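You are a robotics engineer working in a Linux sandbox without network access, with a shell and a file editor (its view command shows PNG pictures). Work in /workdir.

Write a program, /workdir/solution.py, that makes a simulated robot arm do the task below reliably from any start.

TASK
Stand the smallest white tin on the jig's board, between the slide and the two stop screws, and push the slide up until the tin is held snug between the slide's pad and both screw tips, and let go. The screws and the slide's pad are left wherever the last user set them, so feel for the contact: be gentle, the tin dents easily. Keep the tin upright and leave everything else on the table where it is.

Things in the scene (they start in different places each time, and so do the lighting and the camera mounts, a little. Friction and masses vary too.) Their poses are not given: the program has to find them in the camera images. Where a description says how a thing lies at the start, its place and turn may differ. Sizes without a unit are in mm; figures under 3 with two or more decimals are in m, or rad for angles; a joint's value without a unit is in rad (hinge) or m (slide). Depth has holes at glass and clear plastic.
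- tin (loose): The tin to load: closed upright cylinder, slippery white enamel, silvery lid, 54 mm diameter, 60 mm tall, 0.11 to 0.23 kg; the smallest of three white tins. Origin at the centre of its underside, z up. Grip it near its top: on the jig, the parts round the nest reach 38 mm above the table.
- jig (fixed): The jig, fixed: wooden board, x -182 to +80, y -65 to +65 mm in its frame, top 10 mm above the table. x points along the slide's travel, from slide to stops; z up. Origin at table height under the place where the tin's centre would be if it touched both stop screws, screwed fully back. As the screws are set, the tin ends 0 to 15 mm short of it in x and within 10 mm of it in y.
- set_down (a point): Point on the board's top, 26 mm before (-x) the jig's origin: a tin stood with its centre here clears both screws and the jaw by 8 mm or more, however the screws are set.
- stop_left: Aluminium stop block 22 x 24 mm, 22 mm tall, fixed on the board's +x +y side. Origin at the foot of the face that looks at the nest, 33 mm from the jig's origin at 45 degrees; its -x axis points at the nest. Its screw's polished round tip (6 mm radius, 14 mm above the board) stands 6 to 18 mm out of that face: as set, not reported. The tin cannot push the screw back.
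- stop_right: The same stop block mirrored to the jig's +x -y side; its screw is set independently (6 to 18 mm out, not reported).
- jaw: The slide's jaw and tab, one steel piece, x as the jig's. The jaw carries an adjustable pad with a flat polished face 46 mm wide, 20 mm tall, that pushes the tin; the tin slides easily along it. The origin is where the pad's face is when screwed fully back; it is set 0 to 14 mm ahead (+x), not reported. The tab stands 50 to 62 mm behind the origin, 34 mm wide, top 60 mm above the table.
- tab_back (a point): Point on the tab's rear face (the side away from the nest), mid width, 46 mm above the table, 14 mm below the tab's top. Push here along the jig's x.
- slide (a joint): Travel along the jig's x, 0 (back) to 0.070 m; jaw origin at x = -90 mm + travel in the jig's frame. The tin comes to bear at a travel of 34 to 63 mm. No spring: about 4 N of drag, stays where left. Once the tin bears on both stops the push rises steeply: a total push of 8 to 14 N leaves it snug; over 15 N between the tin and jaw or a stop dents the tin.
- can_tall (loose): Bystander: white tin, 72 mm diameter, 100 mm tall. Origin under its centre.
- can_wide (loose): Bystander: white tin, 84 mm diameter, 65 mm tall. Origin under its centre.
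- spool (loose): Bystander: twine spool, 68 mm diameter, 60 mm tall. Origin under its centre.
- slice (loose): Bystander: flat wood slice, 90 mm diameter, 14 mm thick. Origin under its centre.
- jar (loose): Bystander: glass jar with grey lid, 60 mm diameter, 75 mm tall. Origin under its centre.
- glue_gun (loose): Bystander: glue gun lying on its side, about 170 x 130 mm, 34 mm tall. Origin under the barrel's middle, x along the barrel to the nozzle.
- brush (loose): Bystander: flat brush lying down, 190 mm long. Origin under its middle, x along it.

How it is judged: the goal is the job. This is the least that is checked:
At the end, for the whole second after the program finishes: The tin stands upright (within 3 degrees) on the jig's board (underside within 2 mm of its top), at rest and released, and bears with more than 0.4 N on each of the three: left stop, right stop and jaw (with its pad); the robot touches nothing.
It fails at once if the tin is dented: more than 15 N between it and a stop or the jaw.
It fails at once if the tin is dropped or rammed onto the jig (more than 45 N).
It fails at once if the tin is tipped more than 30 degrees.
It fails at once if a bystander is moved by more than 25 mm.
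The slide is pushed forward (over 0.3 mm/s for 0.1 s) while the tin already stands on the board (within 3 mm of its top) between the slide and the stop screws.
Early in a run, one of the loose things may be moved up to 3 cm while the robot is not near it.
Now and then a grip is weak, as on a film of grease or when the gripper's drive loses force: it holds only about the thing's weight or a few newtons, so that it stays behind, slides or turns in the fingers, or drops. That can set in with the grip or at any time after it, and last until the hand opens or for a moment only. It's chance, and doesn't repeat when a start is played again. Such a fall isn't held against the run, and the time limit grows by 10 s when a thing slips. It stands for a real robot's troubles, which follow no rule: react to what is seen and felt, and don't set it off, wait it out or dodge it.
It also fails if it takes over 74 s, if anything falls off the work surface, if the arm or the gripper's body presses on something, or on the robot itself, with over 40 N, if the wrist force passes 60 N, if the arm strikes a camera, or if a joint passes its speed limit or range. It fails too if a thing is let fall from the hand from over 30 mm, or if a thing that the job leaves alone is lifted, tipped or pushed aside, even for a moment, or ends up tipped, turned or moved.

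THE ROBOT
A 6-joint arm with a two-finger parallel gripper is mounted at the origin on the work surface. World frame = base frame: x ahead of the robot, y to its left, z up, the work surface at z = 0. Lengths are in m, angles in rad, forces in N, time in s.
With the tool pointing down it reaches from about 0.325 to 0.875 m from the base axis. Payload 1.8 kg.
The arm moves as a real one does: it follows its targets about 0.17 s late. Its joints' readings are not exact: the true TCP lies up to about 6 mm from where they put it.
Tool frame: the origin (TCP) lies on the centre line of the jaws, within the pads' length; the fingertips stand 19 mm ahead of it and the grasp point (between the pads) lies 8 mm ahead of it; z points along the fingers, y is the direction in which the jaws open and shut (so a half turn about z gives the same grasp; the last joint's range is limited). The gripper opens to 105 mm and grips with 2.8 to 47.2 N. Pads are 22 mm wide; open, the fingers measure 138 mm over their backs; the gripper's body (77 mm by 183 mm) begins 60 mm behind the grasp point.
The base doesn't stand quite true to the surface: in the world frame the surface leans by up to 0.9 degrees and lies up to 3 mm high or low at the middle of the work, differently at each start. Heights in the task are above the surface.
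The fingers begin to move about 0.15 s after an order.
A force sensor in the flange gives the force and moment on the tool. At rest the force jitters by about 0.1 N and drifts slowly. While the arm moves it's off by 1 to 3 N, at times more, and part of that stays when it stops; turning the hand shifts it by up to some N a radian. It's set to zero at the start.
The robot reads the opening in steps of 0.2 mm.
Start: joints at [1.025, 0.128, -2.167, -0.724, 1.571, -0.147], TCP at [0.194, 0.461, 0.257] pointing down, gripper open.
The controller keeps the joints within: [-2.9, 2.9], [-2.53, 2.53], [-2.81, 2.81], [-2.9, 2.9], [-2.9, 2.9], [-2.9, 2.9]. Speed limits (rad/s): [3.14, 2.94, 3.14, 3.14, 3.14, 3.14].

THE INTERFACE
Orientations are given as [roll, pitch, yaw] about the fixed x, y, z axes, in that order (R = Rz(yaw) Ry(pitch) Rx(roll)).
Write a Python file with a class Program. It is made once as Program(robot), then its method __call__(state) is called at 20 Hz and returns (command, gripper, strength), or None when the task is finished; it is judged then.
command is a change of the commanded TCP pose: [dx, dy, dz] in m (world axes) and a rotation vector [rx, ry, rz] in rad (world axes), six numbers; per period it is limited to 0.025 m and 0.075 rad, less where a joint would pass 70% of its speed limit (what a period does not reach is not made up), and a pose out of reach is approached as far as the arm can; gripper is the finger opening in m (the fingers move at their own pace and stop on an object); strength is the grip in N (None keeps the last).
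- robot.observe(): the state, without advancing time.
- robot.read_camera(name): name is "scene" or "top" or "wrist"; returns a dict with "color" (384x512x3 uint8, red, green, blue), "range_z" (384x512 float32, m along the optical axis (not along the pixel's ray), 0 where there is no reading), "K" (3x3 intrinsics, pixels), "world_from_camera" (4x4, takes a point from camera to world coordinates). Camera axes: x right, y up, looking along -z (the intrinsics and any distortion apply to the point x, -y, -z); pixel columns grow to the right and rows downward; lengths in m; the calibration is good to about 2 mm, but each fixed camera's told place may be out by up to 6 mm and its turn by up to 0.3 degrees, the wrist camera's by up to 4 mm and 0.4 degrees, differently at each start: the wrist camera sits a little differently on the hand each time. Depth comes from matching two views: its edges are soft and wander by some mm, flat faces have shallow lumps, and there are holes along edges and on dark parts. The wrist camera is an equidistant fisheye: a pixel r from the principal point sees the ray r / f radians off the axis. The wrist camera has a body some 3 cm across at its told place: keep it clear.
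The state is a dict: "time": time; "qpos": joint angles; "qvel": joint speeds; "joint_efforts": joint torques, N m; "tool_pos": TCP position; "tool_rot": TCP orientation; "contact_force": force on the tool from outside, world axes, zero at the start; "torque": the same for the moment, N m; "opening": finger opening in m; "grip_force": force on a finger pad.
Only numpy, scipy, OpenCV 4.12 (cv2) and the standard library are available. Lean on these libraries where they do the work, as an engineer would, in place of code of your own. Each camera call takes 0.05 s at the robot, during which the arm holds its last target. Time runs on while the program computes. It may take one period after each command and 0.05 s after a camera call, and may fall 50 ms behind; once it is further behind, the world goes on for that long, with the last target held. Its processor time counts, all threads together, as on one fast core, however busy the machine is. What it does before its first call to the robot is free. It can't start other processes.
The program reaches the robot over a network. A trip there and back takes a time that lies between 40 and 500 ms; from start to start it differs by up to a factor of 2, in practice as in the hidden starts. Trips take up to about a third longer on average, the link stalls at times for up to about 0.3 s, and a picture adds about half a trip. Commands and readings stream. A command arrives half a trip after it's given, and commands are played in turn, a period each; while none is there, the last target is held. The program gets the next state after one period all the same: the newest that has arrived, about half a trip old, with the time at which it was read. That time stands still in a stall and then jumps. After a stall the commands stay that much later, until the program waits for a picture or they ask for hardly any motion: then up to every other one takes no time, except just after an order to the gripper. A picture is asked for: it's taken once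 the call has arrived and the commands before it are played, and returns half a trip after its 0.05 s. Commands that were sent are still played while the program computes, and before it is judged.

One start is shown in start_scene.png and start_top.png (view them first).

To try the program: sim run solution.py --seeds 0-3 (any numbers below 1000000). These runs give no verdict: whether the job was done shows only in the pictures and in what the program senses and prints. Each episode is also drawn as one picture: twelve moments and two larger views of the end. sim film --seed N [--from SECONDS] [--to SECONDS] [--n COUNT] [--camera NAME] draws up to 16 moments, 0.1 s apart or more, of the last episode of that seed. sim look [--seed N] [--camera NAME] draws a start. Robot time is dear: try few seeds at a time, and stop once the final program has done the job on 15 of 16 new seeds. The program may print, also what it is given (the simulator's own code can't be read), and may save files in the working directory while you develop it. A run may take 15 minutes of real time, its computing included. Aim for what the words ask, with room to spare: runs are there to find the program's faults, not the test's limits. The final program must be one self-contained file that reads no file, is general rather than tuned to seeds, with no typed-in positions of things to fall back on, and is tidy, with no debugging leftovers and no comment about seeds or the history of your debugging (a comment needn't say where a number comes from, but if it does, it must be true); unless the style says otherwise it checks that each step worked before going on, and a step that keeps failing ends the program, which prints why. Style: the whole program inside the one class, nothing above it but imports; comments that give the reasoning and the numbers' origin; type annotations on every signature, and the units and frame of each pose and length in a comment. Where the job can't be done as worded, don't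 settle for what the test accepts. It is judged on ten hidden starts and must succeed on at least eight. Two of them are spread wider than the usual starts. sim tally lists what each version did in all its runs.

View /workdir/start_scene.png

View /workdir/start_top.png

```bash
cd /workdir; ls -la; sim --help; sim run --help; sim film --help; sim look --help; nproc; python3 -V
```

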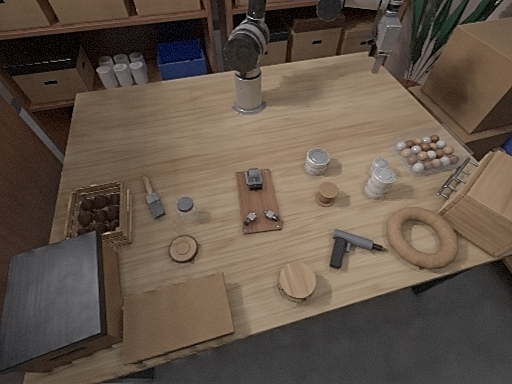

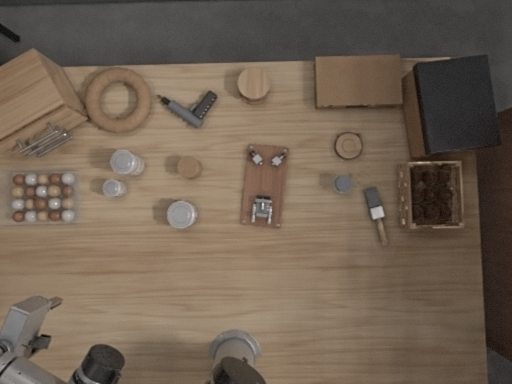

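```text
total 560
drwxr-xr-x  3 agent agent   4096 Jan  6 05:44 .
drwxr-xr-x 23 root  root    4096 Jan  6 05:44 ..
drwxr-xr-x  2 agent agent   4096 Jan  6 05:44 pics
-rw-r--r--  1 agent agent 307496 Jan  1  1970 start_scene.png
-rw-r--r--  1 agent agent 246792 Jan  1  1970 start_top.png
usage: sim [-h] {run,look,film,tally} ...

positional arguments:
  {run,look,film,tally}

options:
  -h, --help            show this help message and exit
usage: sim run [-h] [--seeds SEEDS] [--film] program

positional arguments:
  program

options:
  -h, --help     show this help message and exit
  --seeds SEEDS
  --film
usage: sim film [-h] [--seed SEED] [--from START] [--to STOP] [--n N]
                [--camera CAMERA]

options:
  -h, --help       show this help message and exit
  --seed SEED
  --from START
  --to STOP
  --n N
  --camera CAMERA
usage: sim look [-h] [--seed SEED] [--camera CAMERA]

options:
  -h, --help       show this help message and exit
  --seed SEED
  --camera CAMERA
4
Python 3.13.15
```

```bash
cd /workdir; mkdir -p data; cat > grab.py <<'E'
import numpy as np, pickle, time, os
class Program:
    def __init__(s, robot):
        s.r=robot
    def __call__(s, st):
        d={'st':st}
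        print(st)
        for n in ['top','scene','wrist']:
            d[n]=s.r.read_camera(n)
            print(n, s.r.observe()['time'], {k:(v if np.size(v)<20 else np.shape(v)) for k,v in d[n].items()})
        k=len(os.listdir('/workdir/data'))
        pickle.dump(d,open(f'/workdir/data/g{k}.pkl','wb'))
        return None
E
sim run grab.py --seeds 0-0; ls data pics; sim tally
```

```text
seed 0: ran (1.92 s)
  peaks (forces smoothed over 0.04 s; joint_speed as a share of its limit): {'wrist_N': 0.01, 'joint_speed': 0.0}
  printed:
    {'time': 0.0, 'qpos': array([ 1.02528685,  0.1287987 , -2.1678641 , -0.72373626,  1.57080442,
           -0.14673882]), 'qvel': array([ 0.00188507, -0.00094813, -0.00362941, -0.00170115, -0.00290315,
           -0.00040372]), 'joint_efforts': array([ 1.79629246e-03, -1.66067202e+01,  1.92253710e+01, -3.33513198e+00,
           -1.69762559e-02,  1.97502146e-02]), 'tool_pos': array([0.19387611, 0.46032075, 0.25659818]), 'tool_rot': array([-3.14127319e+00,  2.10614236e-03,  1.17202600e+00]), 'contact_force': array([0., 0., 0.]), 'torque': array([-6.93017145e-05, -9.75097264e-04,  5.89846476e-04]), 'grip_force': 0.0, 'opening': 0.105324}
    top 0.15 {'color': (384, 512, 3), 'range_z': (384, 512), 'K': array([[370.54908968,   0.        , 255.99952093],
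           [  0.        , 370.54908968, 183.70455333],
           [  0.        ,   0.        ,   1.        ]]), 'world_from_camera': array([[-0.00735667,  0.99793652, -0.06378544,  0.48498686],
           [-0.99995403, -0.00773385, -0.00566831, -0.11158123],
           [-0.00614992,  0.06374081,  0.99794754,  1.19945342],
           [ 0.        ,  0.        ,  0.        ,  1.        ]])}
    scene 0.3583 {'color': (384, 512, 3), 'range_z': (384, 512), 'K': array([[267.31500008,   0.        , 256.92875464],
           [  0.        , 267.31500008, 191.33698825],
           [  0.        ,   0.        ,   1.        ]]), 'world_from_camera': array([[ 0.30859003, -0.78717137,  0.53397886,  1.04373284],
           [ 0.95112136,  0.24836527, -0.18352889, -0.26213842],
           [ 0.01184688,  0.56451388,  0.82533855,  0.82747257],
           [ 0.        ,  0.        ,  0.        ,  1.        ]])}
    wrist 0.5667 {'color': (384, 512, 3), 'range_z': (384, 512), 'K': array([[297.31863964,   0.        , 255.86541774],
           [  0.        , 297.31863964, 197.06377346],
           [  0.        ,   0.        ,   1.        ]]), 'world_from_camera': array([[ 9.21464688e-01,  3.76086110e-01,  9.72731526e-02,
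             2.14691217e-01],
           [-3.88461991e-01,  8.91893325e-01,  2.31567653e-01,
             5.23967412e-01],
           [ 3.32102484e-04, -2.51168338e-01,  9.67943364e-01,
             3.92311995e-01],
           [ 0.00000000e+00,  0.00000000e+00,  0.00000000e+00,
             1.00000000e+00]])}
1 run
data:
g0.pkl

pics:
version 1, grab.py: 1 runs, on seeds 0; peak wrist force 0 N, highest fall 0 mm, largest shift of a thing to be left alone 0 mm
The program as it stands hasn't run.
```

```bash
cd /workdir; sim run grab.py --seeds 1-7 | grep -E "seed|^    (top|scene|wrist)" | cut -c1-60; ls -l data pics; python3 -c "
import matplotlib" ; cat > v.py <<'E'
import pickle,numpy as np,cv2,sys,glob
rows=[]
for k in range(8):
    d=pickle.load(open(f'data/g{k}.pkl','rb'))
    rows.append(d['top']['color'][...,::-1])
cv2.imwrite('a.png',np.vstack([np.hstack(rows[i:i+3]) if i<6 else np.hstack(rows[6:8]+[d['wrist']['color'][...,::-1]]) for i in (0,3,6)]))
E
python3 v.py
```

View /workdir/a.png

```text
seed 1: ran (1.84 s)
    top 0.1417 {'color': (384, 512, 3), 'range_z': (384, 512
    scene 0.3167 {'color': (384, 512, 3), 'range_z': (384, 5
    wrist 0.5 {'color': (384, 512, 3), 'range_z': (384, 512)
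seed 2: ran (1.81 s)
    top 0.1333 {'color': (384, 512, 3), 'range_z': (384, 512
    scene 0.3 {'color': (384, 512, 3), 'range_z': (384, 512)
    wrist 0.4667 {'color': (384, 512, 3), 'range_z': (384, 5
seed 3: ran (1.74 s)
    top 0.1167 {'color': (384, 512, 3), 'range_z': (384, 512
    scene 0.2583 {'color': (384, 512, 3), 'range_z': (384, 5
    wrist 0.4083 {'color': (384, 512, 3), 'range_z': (384, 5
seed 4: ran (1.94 s)
    top 0.1583 {'color': (384, 512, 3), 'range_z': (384, 512
    scene 0.375 {'color': (384, 512, 3), 'range_z': (384, 51
    wrist 0.5917 {'color': (384, 512, 3), 'range_z': (384, 5
seed 5: ran (1.76 s)
    top 0.1167 {'color': (384, 512, 3), 'range_z': (384, 512
    scene 0.2667 {'color': (384, 512, 3), 'range_z': (384, 5
    wrist 0.425 {'color': (384, 512, 3), 'range_z': (384, 51
seed 6: ran (1.82 s)
    top 0.1333 {'color': (384, 512, 3), 'range_z': (384, 512
    scene 0.3083 {'color': (384, 512, 3), 'range_z': (384, 5
    wrist 0.4833 {'color': (384, 512, 3), 'range_z': (384, 5
seed 7: ran (1.75 s)
    top 0.1167 {'color': (384, 512, 3), 'range_z': (384, 512
    scene 0.2667 {'color': (384, 512, 3), 'range_z': (384, 5
    wrist 0.4167 {'color': (384, 512, 3), 'range_z': (384, 5
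data:
total 32288
-rw-r--r-- 1 agent agent 4130719 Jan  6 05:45 g0.pkl
-rw-r--r-- 1 agent agent 4130719 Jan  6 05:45 g1.pkl
-rw-r--r-- 1 agent agent 4130719 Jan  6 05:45 g2.pkl
-rw-r--r-- 1 agent agent 4130719 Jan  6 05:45 g3.pkl
-rw-r--r-- 1 agent agent 4130719 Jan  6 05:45 g4.pkl
-rw-r--r-- 1 agent agent 4130719 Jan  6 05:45 g5.pkl
-rw-r--r-- 1 agent agent 4130719 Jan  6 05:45 g6.pkl
-rw-r--r-- 1 agent agent 4130719 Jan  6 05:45 g7.pkl

pics:
total 0
Traceback (most recent call last):
  File "<string>", line 2, in <module>
    import matplotlib
ModuleNotFoundError: No module named 'matplotlib'
```

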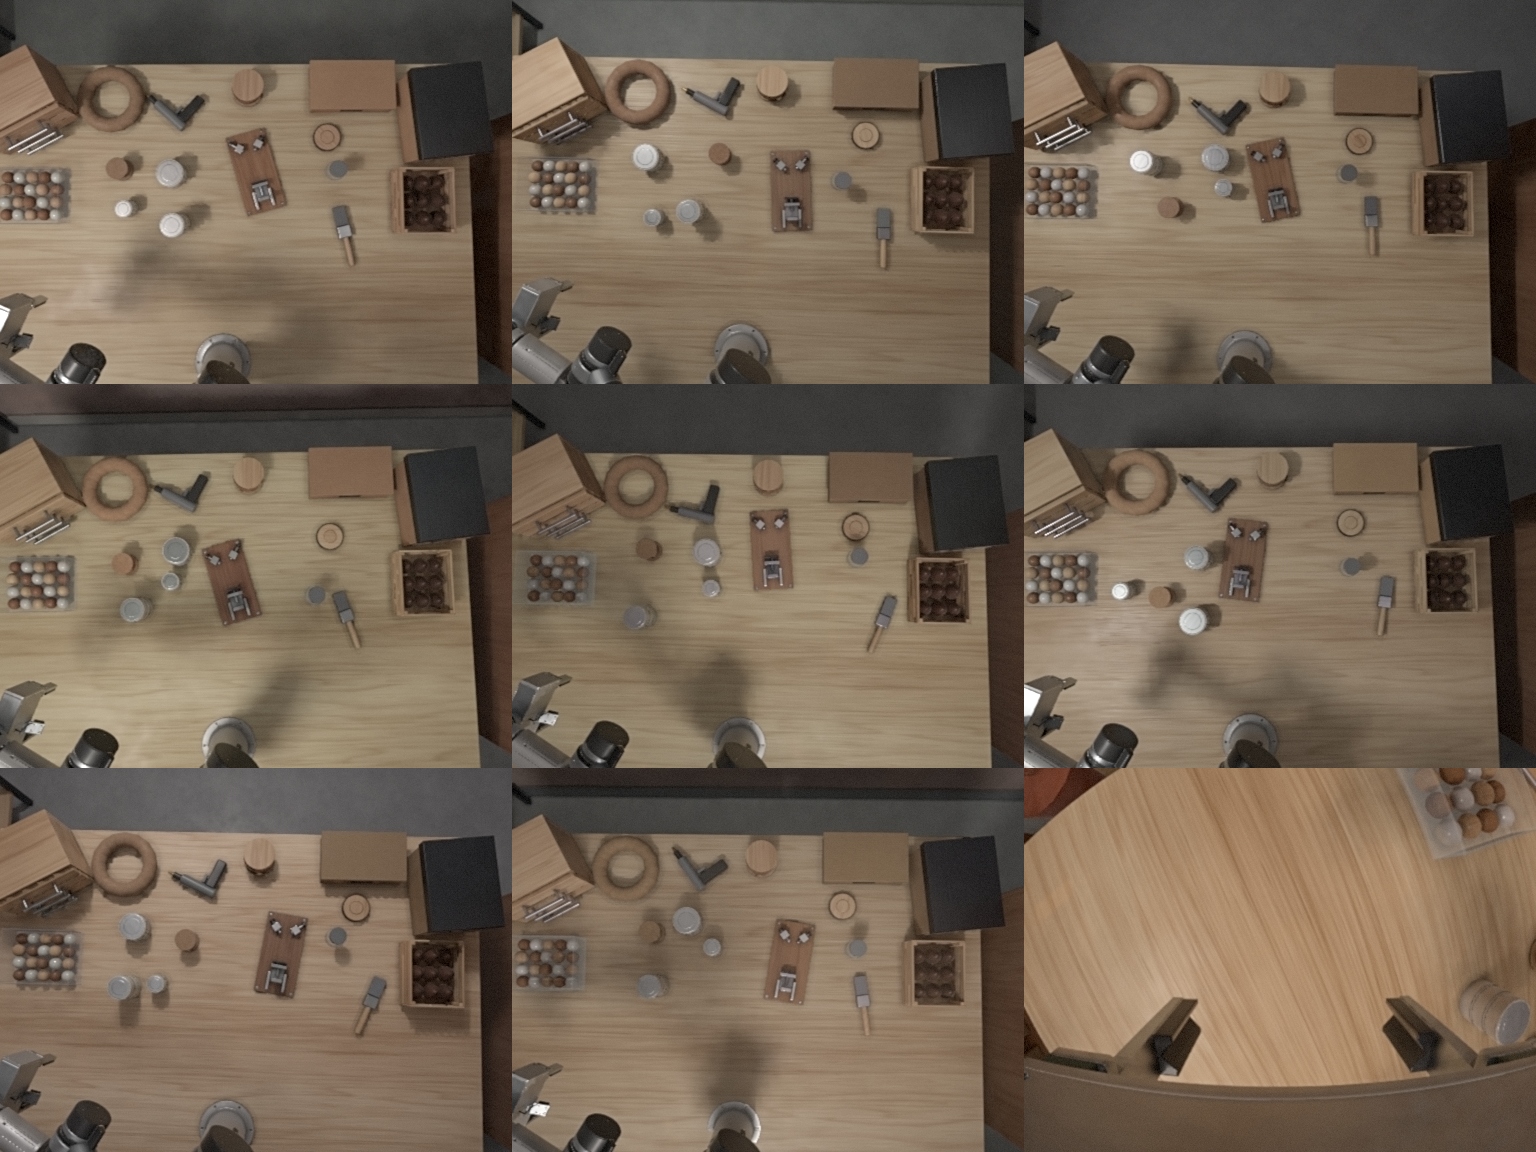

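```bash
cd /workdir; cat > u.py <<'E'
import pickle,numpy as np,cv2
from scipy.spatial.transform import Rotation as R
def cloud(c,fish=False):
    K=c['K'];z=c['range_z'].astype(float);v,u=np.mgrid[:384,:512]
    x=(u-K[0,2])/K[0,0];y=(v-K[1,2])/K[1,1]
    if fish:
        r=np.hypot(x,y)+1e-9;s=np.tan(r)/r;x=x*s;y=y*s
    P=np.stack([x*z,-y*z,-z],-1);T=c['world_from_camera']
    return P@T[:3,:3].T+T[:3,3], z>0
def hm(P,ok,lo=-.01,hi=.11):
    im=cv2.applyColorMap(np.clip((P[...,2]-lo)/(hi-lo)*255,0,255).astype('u1'),cv2.COLORMAP_TURBO);im[~ok]=0;return im
E
cat > v.py <<'E'
from u import *
rows=[]
for k in (1,3):
    d=pickle.load(open(f'data/g{k}.pkl','rb'))
    P,ok=cloud(d['top']);sl=np.s_[110:270,90:360]
    rows.append(cv2.resize(np.hstack([d['top']['color'][...,::-1][sl],hm(P,ok)[sl]]),None,fx=3,fy=3,interpolation=0))
    P,ok=cloud(d['scene']);sl=np.s_[120:280,160:430]
    if k==3: rows.append(cv2.resize(np.hstack([d['scene']['color'][...,::-1][sl],hm(P,ok)[sl]]),None,fx=3,fy=3,interpolation=0))
cv2.imwrite('a.png',np.vstack(rows))
for k in range(8):
    d=pickle.load(open(f'data/g{k}.pkl','rb'))
    s=d['st'];T=np.eye(4);T[:3,:3]=R.from_euler('xyz',s['tool_rot']).as_matrix();T[:3,3]=s['tool_pos']
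    print(np.round(np.linalg.inv(T)@d['wrist']['world_from_camera'],4)[:3].ravel(), d['top']['world_from_camera'][:3,3],d['scene']['world_from_camera'][:3,3])
E
python3 v.py
```

View /workdir/a.png

```text
[-2.000e-04  9.685e-01  2.491e-01  6.640e-02  1.000e+00  3.000e-04
 -6.000e-04 -5.600e-03 -7.000e-04  2.491e-01 -9.685e-01 -1.359e-01] [ 0.48498686 -0.11158123  1.19945342] [ 1.04373284 -0.26213842  0.82747257]
[-2.000e-04  9.685e-01  2.491e-01  6.650e-02  1.000e+00  3.000e-04
 -6.000e-04 -5.600e-03 -7.000e-04  2.491e-01 -9.685e-01 -1.359e-01] [ 0.47343007 -0.09611524  1.22078548] [ 1.04990475 -0.26802803  0.8177832 ]
[-2.000e-04  9.685e-01  2.491e-01  6.650e-02  1.000e+00  3.000e-04
 -6.000e-04 -5.500e-03 -6.000e-04  2.491e-01 -9.685e-01 -1.359e-01] [ 0.4753727  -0.08676548  1.2225854 ] [ 1.06067508 -0.25751366  0.81115975]
[-2.000e-04  9.685e-01  2.491e-01  6.650e-02  1.000e+00  3.000e-04
 -6.000e-04 -5.600e-03 -7.000e-04  2.491e-01 -9.685e-01 -1.359e-01] [ 0.48230885 -0.08999206  1.21873537] [ 1.05604721 -0.27599372  0.78172284]
[-2.000e-04  9.685e-01  2.491e-01  6.650e-02  1.000e+00  3.000e-04
 -6.000e-04 -5.600e-03 -7.000e-04  2.491e-01 -9.685e-01 -1.359e-01] [ 0.47901147 -0.1008589   1.22500618] [ 1.06678072 -0.23727304  0.81183587]
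[-2.000e-04  9.685e-01  2.491e-01  6.650e-02  1.000e+00  4.000e-04
 -6.000e-04 -5.500e-03 -7.000e-04  2.491e-01 -9.685e-01 -1.359e-01] [ 0.47745866 -0.09472874  1.20822602] [ 1.0500673  -0.27787479  0.8088575 ]
[-2.000e-04  9.685e-01  2.491e-01  6.640e-02  1.000e+00  3.000e-04
 -6.000e-04 -5.600e-03 -7.000e-04  2.491e-01 -9.685e-01 -1.359e-01] [ 0.45551753 -0.11506651  1.20254864] [ 1.03221056 -0.28201584  0.78984484]
[-1.000e-04  9.685e-01  2.491e-01  6.650e-02  1.000e+00  3.000e-04
 -6.000e-04 -5.600e-03 -6.000e-04  2.491e-01 -9.685e-01 -1.359e-01] [ 0.5172576 -0.1083136  1.2141864] [ 1.05391707 -0.26315602  0.81547888]
```

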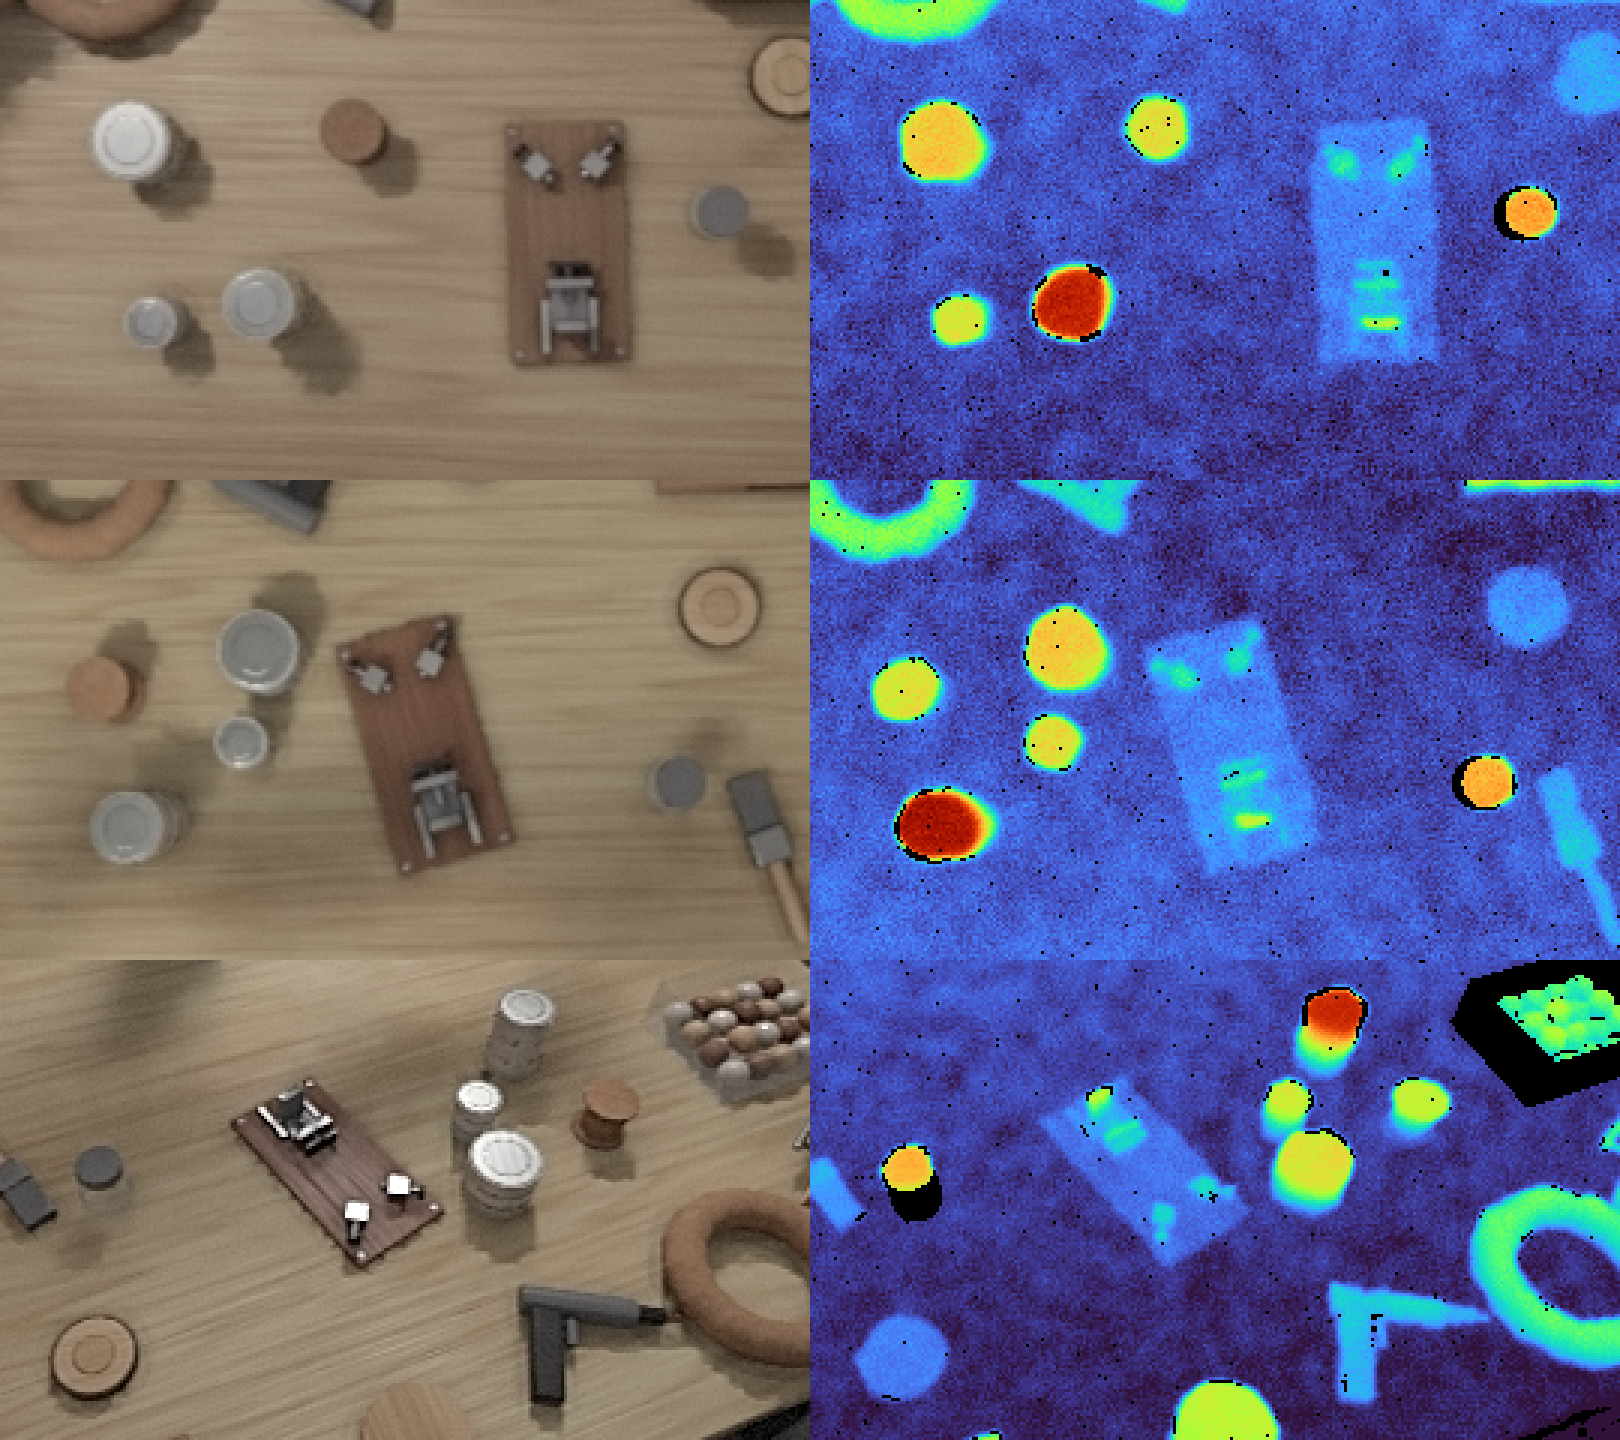

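```bash
cd /workdir; cat > coarse.py <<'E'
from u import *
from scipy import ndimage as ni
import time
def plane(P,ok):
    Q=P[::4,::4][ok[::4,::4]]
    Q=Q[(np.abs(Q[:,2])<.03)&(np.hypot(Q[:,0],Q[:,1])<.9)&(Q[:,0]>.2)]
    A=np.c_[Q[:,:2],np.ones(len(Q))];c=np.array([0,0,np.median(Q[:,2])])
    for t in (.015,.008,.005,.004):
        m=np.abs(A@c-Q[:,2])<t;c=np.linalg.lstsq(A[m],Q[m,2],rcond=None)[0]
    return c
def tins(c,P,ok,H):
    m=ok&(H>.048)&(H<.072)
    m=ni.binary_opening(ni.binary_closing(m),iterations=2)
    L,n=ni.label(m);out=[]
    sat=cv2.cvtColor(c['color'],cv2.COLOR_RGB2HSV)[...,1]
    for i,s in enumerate(ni.find_objects(L),1):
        k=(L[s]==i)&ok[s]
        if k.sum()<60: continue
        q=P[s][k];ce=q.mean(0);ev=np.linalg.eigvalsh(np.cov(q[:,:2].T))
        out.append((ce,4*np.sqrt(ev),np.median(H[s][k]),np.median(sat[s][k])))
    return out
CELL=.004
def jig(P,ok,H):
    x0,y0=.15,-.65;nx,ny=200,325
    i=((P[ok][:,0]-x0)/CELL).astype(int);j=((P[ok][:,1]-y0)/CELL).astype(int);g=(i>=0)&(i<nx)&(j>=0)&(j<ny)
    idx=i[g]*ny+j[g];cnt=np.bincount(idx,minlength=nx*ny).reshape(nx,ny).astype('f4');s=np.bincount(idx,H[ok][g],nx*ny).reshape(nx,ny).astype('f4')
    M=cv2.GaussianBlur(s,(0,0),.7)/np.maximum(cv2.GaussianBlur(cnt,(0,0),.7),1e-3)
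    tall=ni.binary_dilation(ni.binary_opening(M>.045,iterations=3),iterations=3)
    M=np.clip(M,-.005,.025);M[tall]=0
    a=(np.arange(-42,43))*CELL;X,Y=np.meshgrid(a,a,indexing='ij');res=[]
    for yaw in np.radians(np.arange(-180,180,4)):
        x=np.cos(yaw)*X+np.sin(yaw)*Y-.051;y=-np.sin(yaw)*X+np.cos(yaw)*Y
        T=.01*((np.abs(x+.051)<.131)&(np.abs(y)<.065))
        T[np.hypot(x-.033,np.abs(y)-.033)<.014]=.025
        T[(x>-.152)&(x<-.08)&(np.abs(y)<.024)]=.025
        W=(np.abs(x+.051)<.151)&(np.abs(y)<.085)
        r=cv2.matchTemplate(M,T.astype('f4'),cv2.TM_CCOEFF_NORMED,mask=W.astype('f4'));r=np.nan_to_num(r,posinf=0,neginf=0)
        k=np.unravel_index(r.argmax(),r.shape)
        res.append((r.max(),yaw,x0+(k[0]+42.5)*CELL+.051*np.cos(yaw),y0+(k[1]+42.5)*CELL+.051*np.sin(yaw)))
    res=np.array(res);b=res[res[:,0].argmax()]
    far=res[(np.abs(np.angle(np.exp(1j*(res[:,1]-b[1]))))>.6)]
    return b,far[:,0].max()
if __name__=='__main__':
  for k in range(8):
    d=pickle.load(open(f'data/g{k}.pkl','rb'));c=d['top'];P,ok=cloud(c);pl=plane(P,ok);H=P[...,2]-P[...,:2]@pl[:2]-pl[2]
    print(k,pl.round(4))
    for t in tins(c,P,ok,H):
        if t[1][1]<.1:print('  ',t[0].round(3),t[1].round(3),round(t[2],3),t[3])
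    t=time.process_time();print('  jig',jig(P,ok,H),time.process_time()-t)
E
python3 coarse.py
```

```text
0 [-0.001   0.0095  0.0076]
   [ 0.864 -0.079  0.067] [0.093 0.1  ] 0.061 85.0
   [0.834 0.278 0.058] [0.018 0.049] 0.049 90.0
   [0.768 0.483 0.071] [0.008 0.064] 0.06 97.0
   [0.608 0.326 0.069] [0.057 0.065] 0.06 88.0
   [0.595 0.159 0.072] [0.075 0.086] 0.064 13.0
   [ 0.566 -0.67   0.062] [0.057 0.082] 0.061 102.5
   [ 0.556 -0.584  0.065] [0.037 0.074] 0.064 114.0
   [ 0.505 -0.687  0.061] [0.022 0.048] 0.059 104.0
   [ 0.503 -0.627  0.062] [0.041 0.082] 0.061 105.0
   [0.487 0.301 0.069] [0.047 0.055] 0.06 13.0
   [ 0.454 -0.689  0.06 ] [0.019 0.045] 0.058 90.0
   [ 0.448 -0.583  0.064] [0.04  0.075] 0.062 116.5
   [ 0.449 -0.651  0.063] [0.036 0.038] 0.061 106.0
  jig (array([ 0.89586139,  0.27925268,  0.64902435, -0.08994249]), np.float64(0.6206492185592651)) 0.7002070100000001
1 [ 0.0143  0.0011 -0.0077]
   [ 0.862 -0.08   0.065] [0.097 0.099] 0.06 77.0
   [0.632 0.082 0.06 ] [0.058 0.061] 0.059 94.0
   [0.611 0.309 0.065] [0.079 0.085] 0.065 7.0
   [0.539 0.673 0.053] [0.026 0.03 ] 0.053 78.0
   [0.539 0.558 0.051] [0.024 0.032] 0.051 71.0
   [ 0.555 -0.589  0.063] [0.042 0.076] 0.063 127.0
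   [ 0.554 -0.671  0.06 ] [0.038 0.079] 0.061 108.0
   [0.501 0.593 0.052] [0.028 0.032] 0.052 94.5
   [ 0.503 -0.696  0.057] [0.019 0.051] 0.058 91.0
   [ 0.501 -0.57   0.064] [0.02 0.05] 0.067 143.5
   [ 0.502 -0.631  0.061] [0.041 0.089] 0.062 104.5
   [ 0.448 -0.673  0.057] [0.04  0.086] 0.06 101.0
   [0.425 0.284 0.058] [0.047 0.052] 0.06 12.0
   [ 0.447 -0.589  0.06 ] [0.044 0.075] 0.063 116.0
  jig (array([ 0.89123768,  0.06981317,  0.57087577, -0.14844242]), np.float64(0.6266085505485535)) 0.6458343870000001
2 [0.0056 0.0107 0.0005]
   [0.639 0.104 0.069] [0.077 0.089] 0.064 5.0
   [0.547 0.674 0.065] [0.027 0.034] 0.054 78.5
   [ 0.565 -0.584  0.061] [0.033 0.068] 0.063 115.5
   [0.546 0.075 0.063] [0.047 0.051] 0.059 10.0
   [ 0.56  -0.668  0.056] [0.038 0.079] 0.06 112.0
   [0.506 0.598 0.062] [0.027 0.029] 0.052 96.5
   [ 0.508 -0.689  0.056] [0.022 0.052] 0.06 107.0
   [ 0.507 -0.626  0.058] [0.043 0.079] 0.062 119.0
   [0.483 0.247 0.064] [0.056 0.063] 0.058 84.0
   [ 0.452 -0.669  0.058] [0.038 0.075] 0.061 105.0
   [ 0.452 -0.589  0.06 ] [0.033 0.069] 0.063 116.0
  jig (array([ 0.88745403,  0.20943951,  0.62988553, -0.0693965 ]), np.float64(0.6267542243003845)) 0.6505110009999999
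3 [-0.0137  0.0042  0.0074]
   [ 0.858 -0.069  0.056] [0.096 0.1  ] 0.061 86.0
   [0.842 0.287 0.046] [0.021 0.051] 0.049 97.0
   [0.614 0.164 0.064] [0.079 0.082] 0.065 11.0
   [ 0.569 -0.681  0.057] [0.015 0.069] 0.06 95.0
   [0.575 0.332 0.06 ] [0.057 0.068] 0.059 97.0
   [ 0.551 -0.576  0.059] [0.04  0.078] 0.062 111.0
   [ 0.554 -0.647  0.057] [0.034 0.053] 0.06 104.0
   [0.518 0.178 0.061] [0.051 0.052] 0.06 14.0
   [0.536 0.685 0.055] [0.027 0.03 ] 0.052 75.0
   [ 0.497 -0.642  0.06 ] [0.032 0.043] 0.063 105.0
   [ 0.497 -0.595  0.059] [0.034 0.04 ] 0.061 103.0
   [0.498 0.606 0.056] [0.027 0.034] 0.053 101.0
   [ 0.476 -0.271  0.07 ] [0.033 0.053] 0.071 11.0
   [ 0.445 -0.684  0.057] [0.013 0.059] 0.059 92.0
   [ 0.444 -0.574  0.062] [0.042 0.08 ] 0.063 109.0
   [ 0.445 -0.647  0.06 ] [0.029 0.038] 0.062 103.0
  jig (array([0.878833  , 0.27925268, 0.56502435, 0.01005751]), np.float64(0.5985917448997498)) 0.647941629
4 [-0.011  -0.0032  0.0084]
   [0.616 0.305 0.059] [0.061 0.065] 0.059 99.0
   [0.608 0.113 0.065] [0.075 0.087] 0.065 14.0
   [0.541 0.675 0.053] [0.025 0.033] 0.053 96.0
   [ 0.55  -0.583  0.066] [0.04  0.068] 0.062 118.0
   [ 0.548 -0.663  0.065] [0.035 0.081] 0.061 109.0
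   [0.503 0.598 0.054] [0.027 0.03 ] 0.053 107.0
   [0.493 0.095 0.061] [0.044 0.052] 0.059 16.0
   [ 0.498 -0.689  0.065] [0.02  0.041] 0.059 101.0
   [ 0.496 -0.622  0.067] [0.038 0.077] 0.062 112.0
   [ 0.442 -0.581  0.068] [0.039 0.071] 0.062 121.0
   [ 0.442 -0.663  0.065] [0.04 0.07] 0.06 109.0
  jig (array([ 0.8952716 ,  0.06981317,  0.67487577, -0.08844242]), np.float64(0.6233472228050232)) 0.6428655249999999
5 [ 0.0001  0.013  -0.0065]
   [ 0.555 -0.668  0.044] [0.038 0.081] 0.06 112.0
   [ 0.551 -0.582  0.049] [0.041 0.069] 0.064 119.5
   [0.544 0.558 0.055] [0.029 0.034] 0.054 70.0
   [ 0.501 -0.693  0.044] [0.023 0.048] 0.058 93.5
   [ 0.495 -0.633  0.047] [0.042 0.081] 0.062 105.0
   [0.483 0.395 0.057] [0.047 0.055] 0.058 4.0
   [0.462 0.276 0.057] [0.061 0.063] 0.06 91.0
   [ 0.443 -0.585  0.048] [0.042 0.069] 0.063 115.0
   [ 0.442 -0.667  0.046] [0.039 0.079] 0.061 104.0
   [0.387 0.17  0.06 ] [0.081 0.089] 0.065 3.0
  jig (array([ 0.89681089, -0.13962634,  0.63050367,  0.01290217]), np.float64(0.6087806224822998)) 0.6455204869999998
6 [ 0.0099  0.0108 -0.0008]
   [ 0.857 -0.08   0.068] [0.096 0.099] 0.061 77.0
   [0.62  0.306 0.072] [0.082 0.088] 0.065 5.0
   [0.585 0.141 0.064] [0.061 0.065] 0.058 89.0
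   [0.535 0.67  0.064] [0.03  0.032] 0.051 88.0
   [ 0.553 -0.584  0.062] [0.041 0.074] 0.064 128.0
   [0.499 0.59  0.063] [0.026 0.032] 0.052 92.0
   [ 0.501 -0.627  0.059] [0.039 0.081] 0.062 107.0
   [0.444 0.225 0.065] [0.051 0.057] 0.06 12.0
   [ 0.447 -0.583  0.06 ] [0.042 0.074] 0.064 112.5
   [ 0.446 -0.653  0.059] [0.033 0.045] 0.062 107.0
  jig (array([ 0.87929535, -0.13962634,  0.60250367, -0.16709783]), np.float64(0.606927216053009)) 0.644323655
7 [-0.0094 -0.0017  0.0063]
   [0.902 0.382 0.045] [0.021 0.048] 0.049 91.0
   [0.653 0.148 0.063] [0.079 0.087] 0.064 13.0
   [0.621 0.266 0.058] [0.065 0.067] 0.058 93.0
   [0.574 0.069 0.059] [0.047 0.051] 0.059 17.0
   [ 0.556 -0.584  0.065] [0.04 0.07] 0.064 104.0
   [ 0.555 -0.667  0.062] [0.035 0.077] 0.061 92.0
   [0.537 0.676 0.051] [0.028 0.03 ] 0.051 82.0
   [0.537 0.561 0.052] [0.027 0.03 ] 0.052 90.0
   [ 0.503 -0.696  0.062] [0.022 0.061] 0.059 88.0
   [0.501 0.597 0.053] [0.027 0.032] 0.052 110.0
   [ 0.504 -0.609  0.064] [0.029 0.04 ] 0.061 100.0
   [ 0.499 -0.652  0.064] [0.037 0.046] 0.061 104.0
   [ 0.448 -0.595  0.066] [0.04  0.079] 0.064 103.0
   [ 0.444 -0.672  0.063] [0.043 0.08 ] 0.06 98.0
  jig (array([ 0.89490968, -0.13962634,  0.58250367, -0.18309783]), np.float64(0.6537922620773315)) 0.6460199869999999
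```

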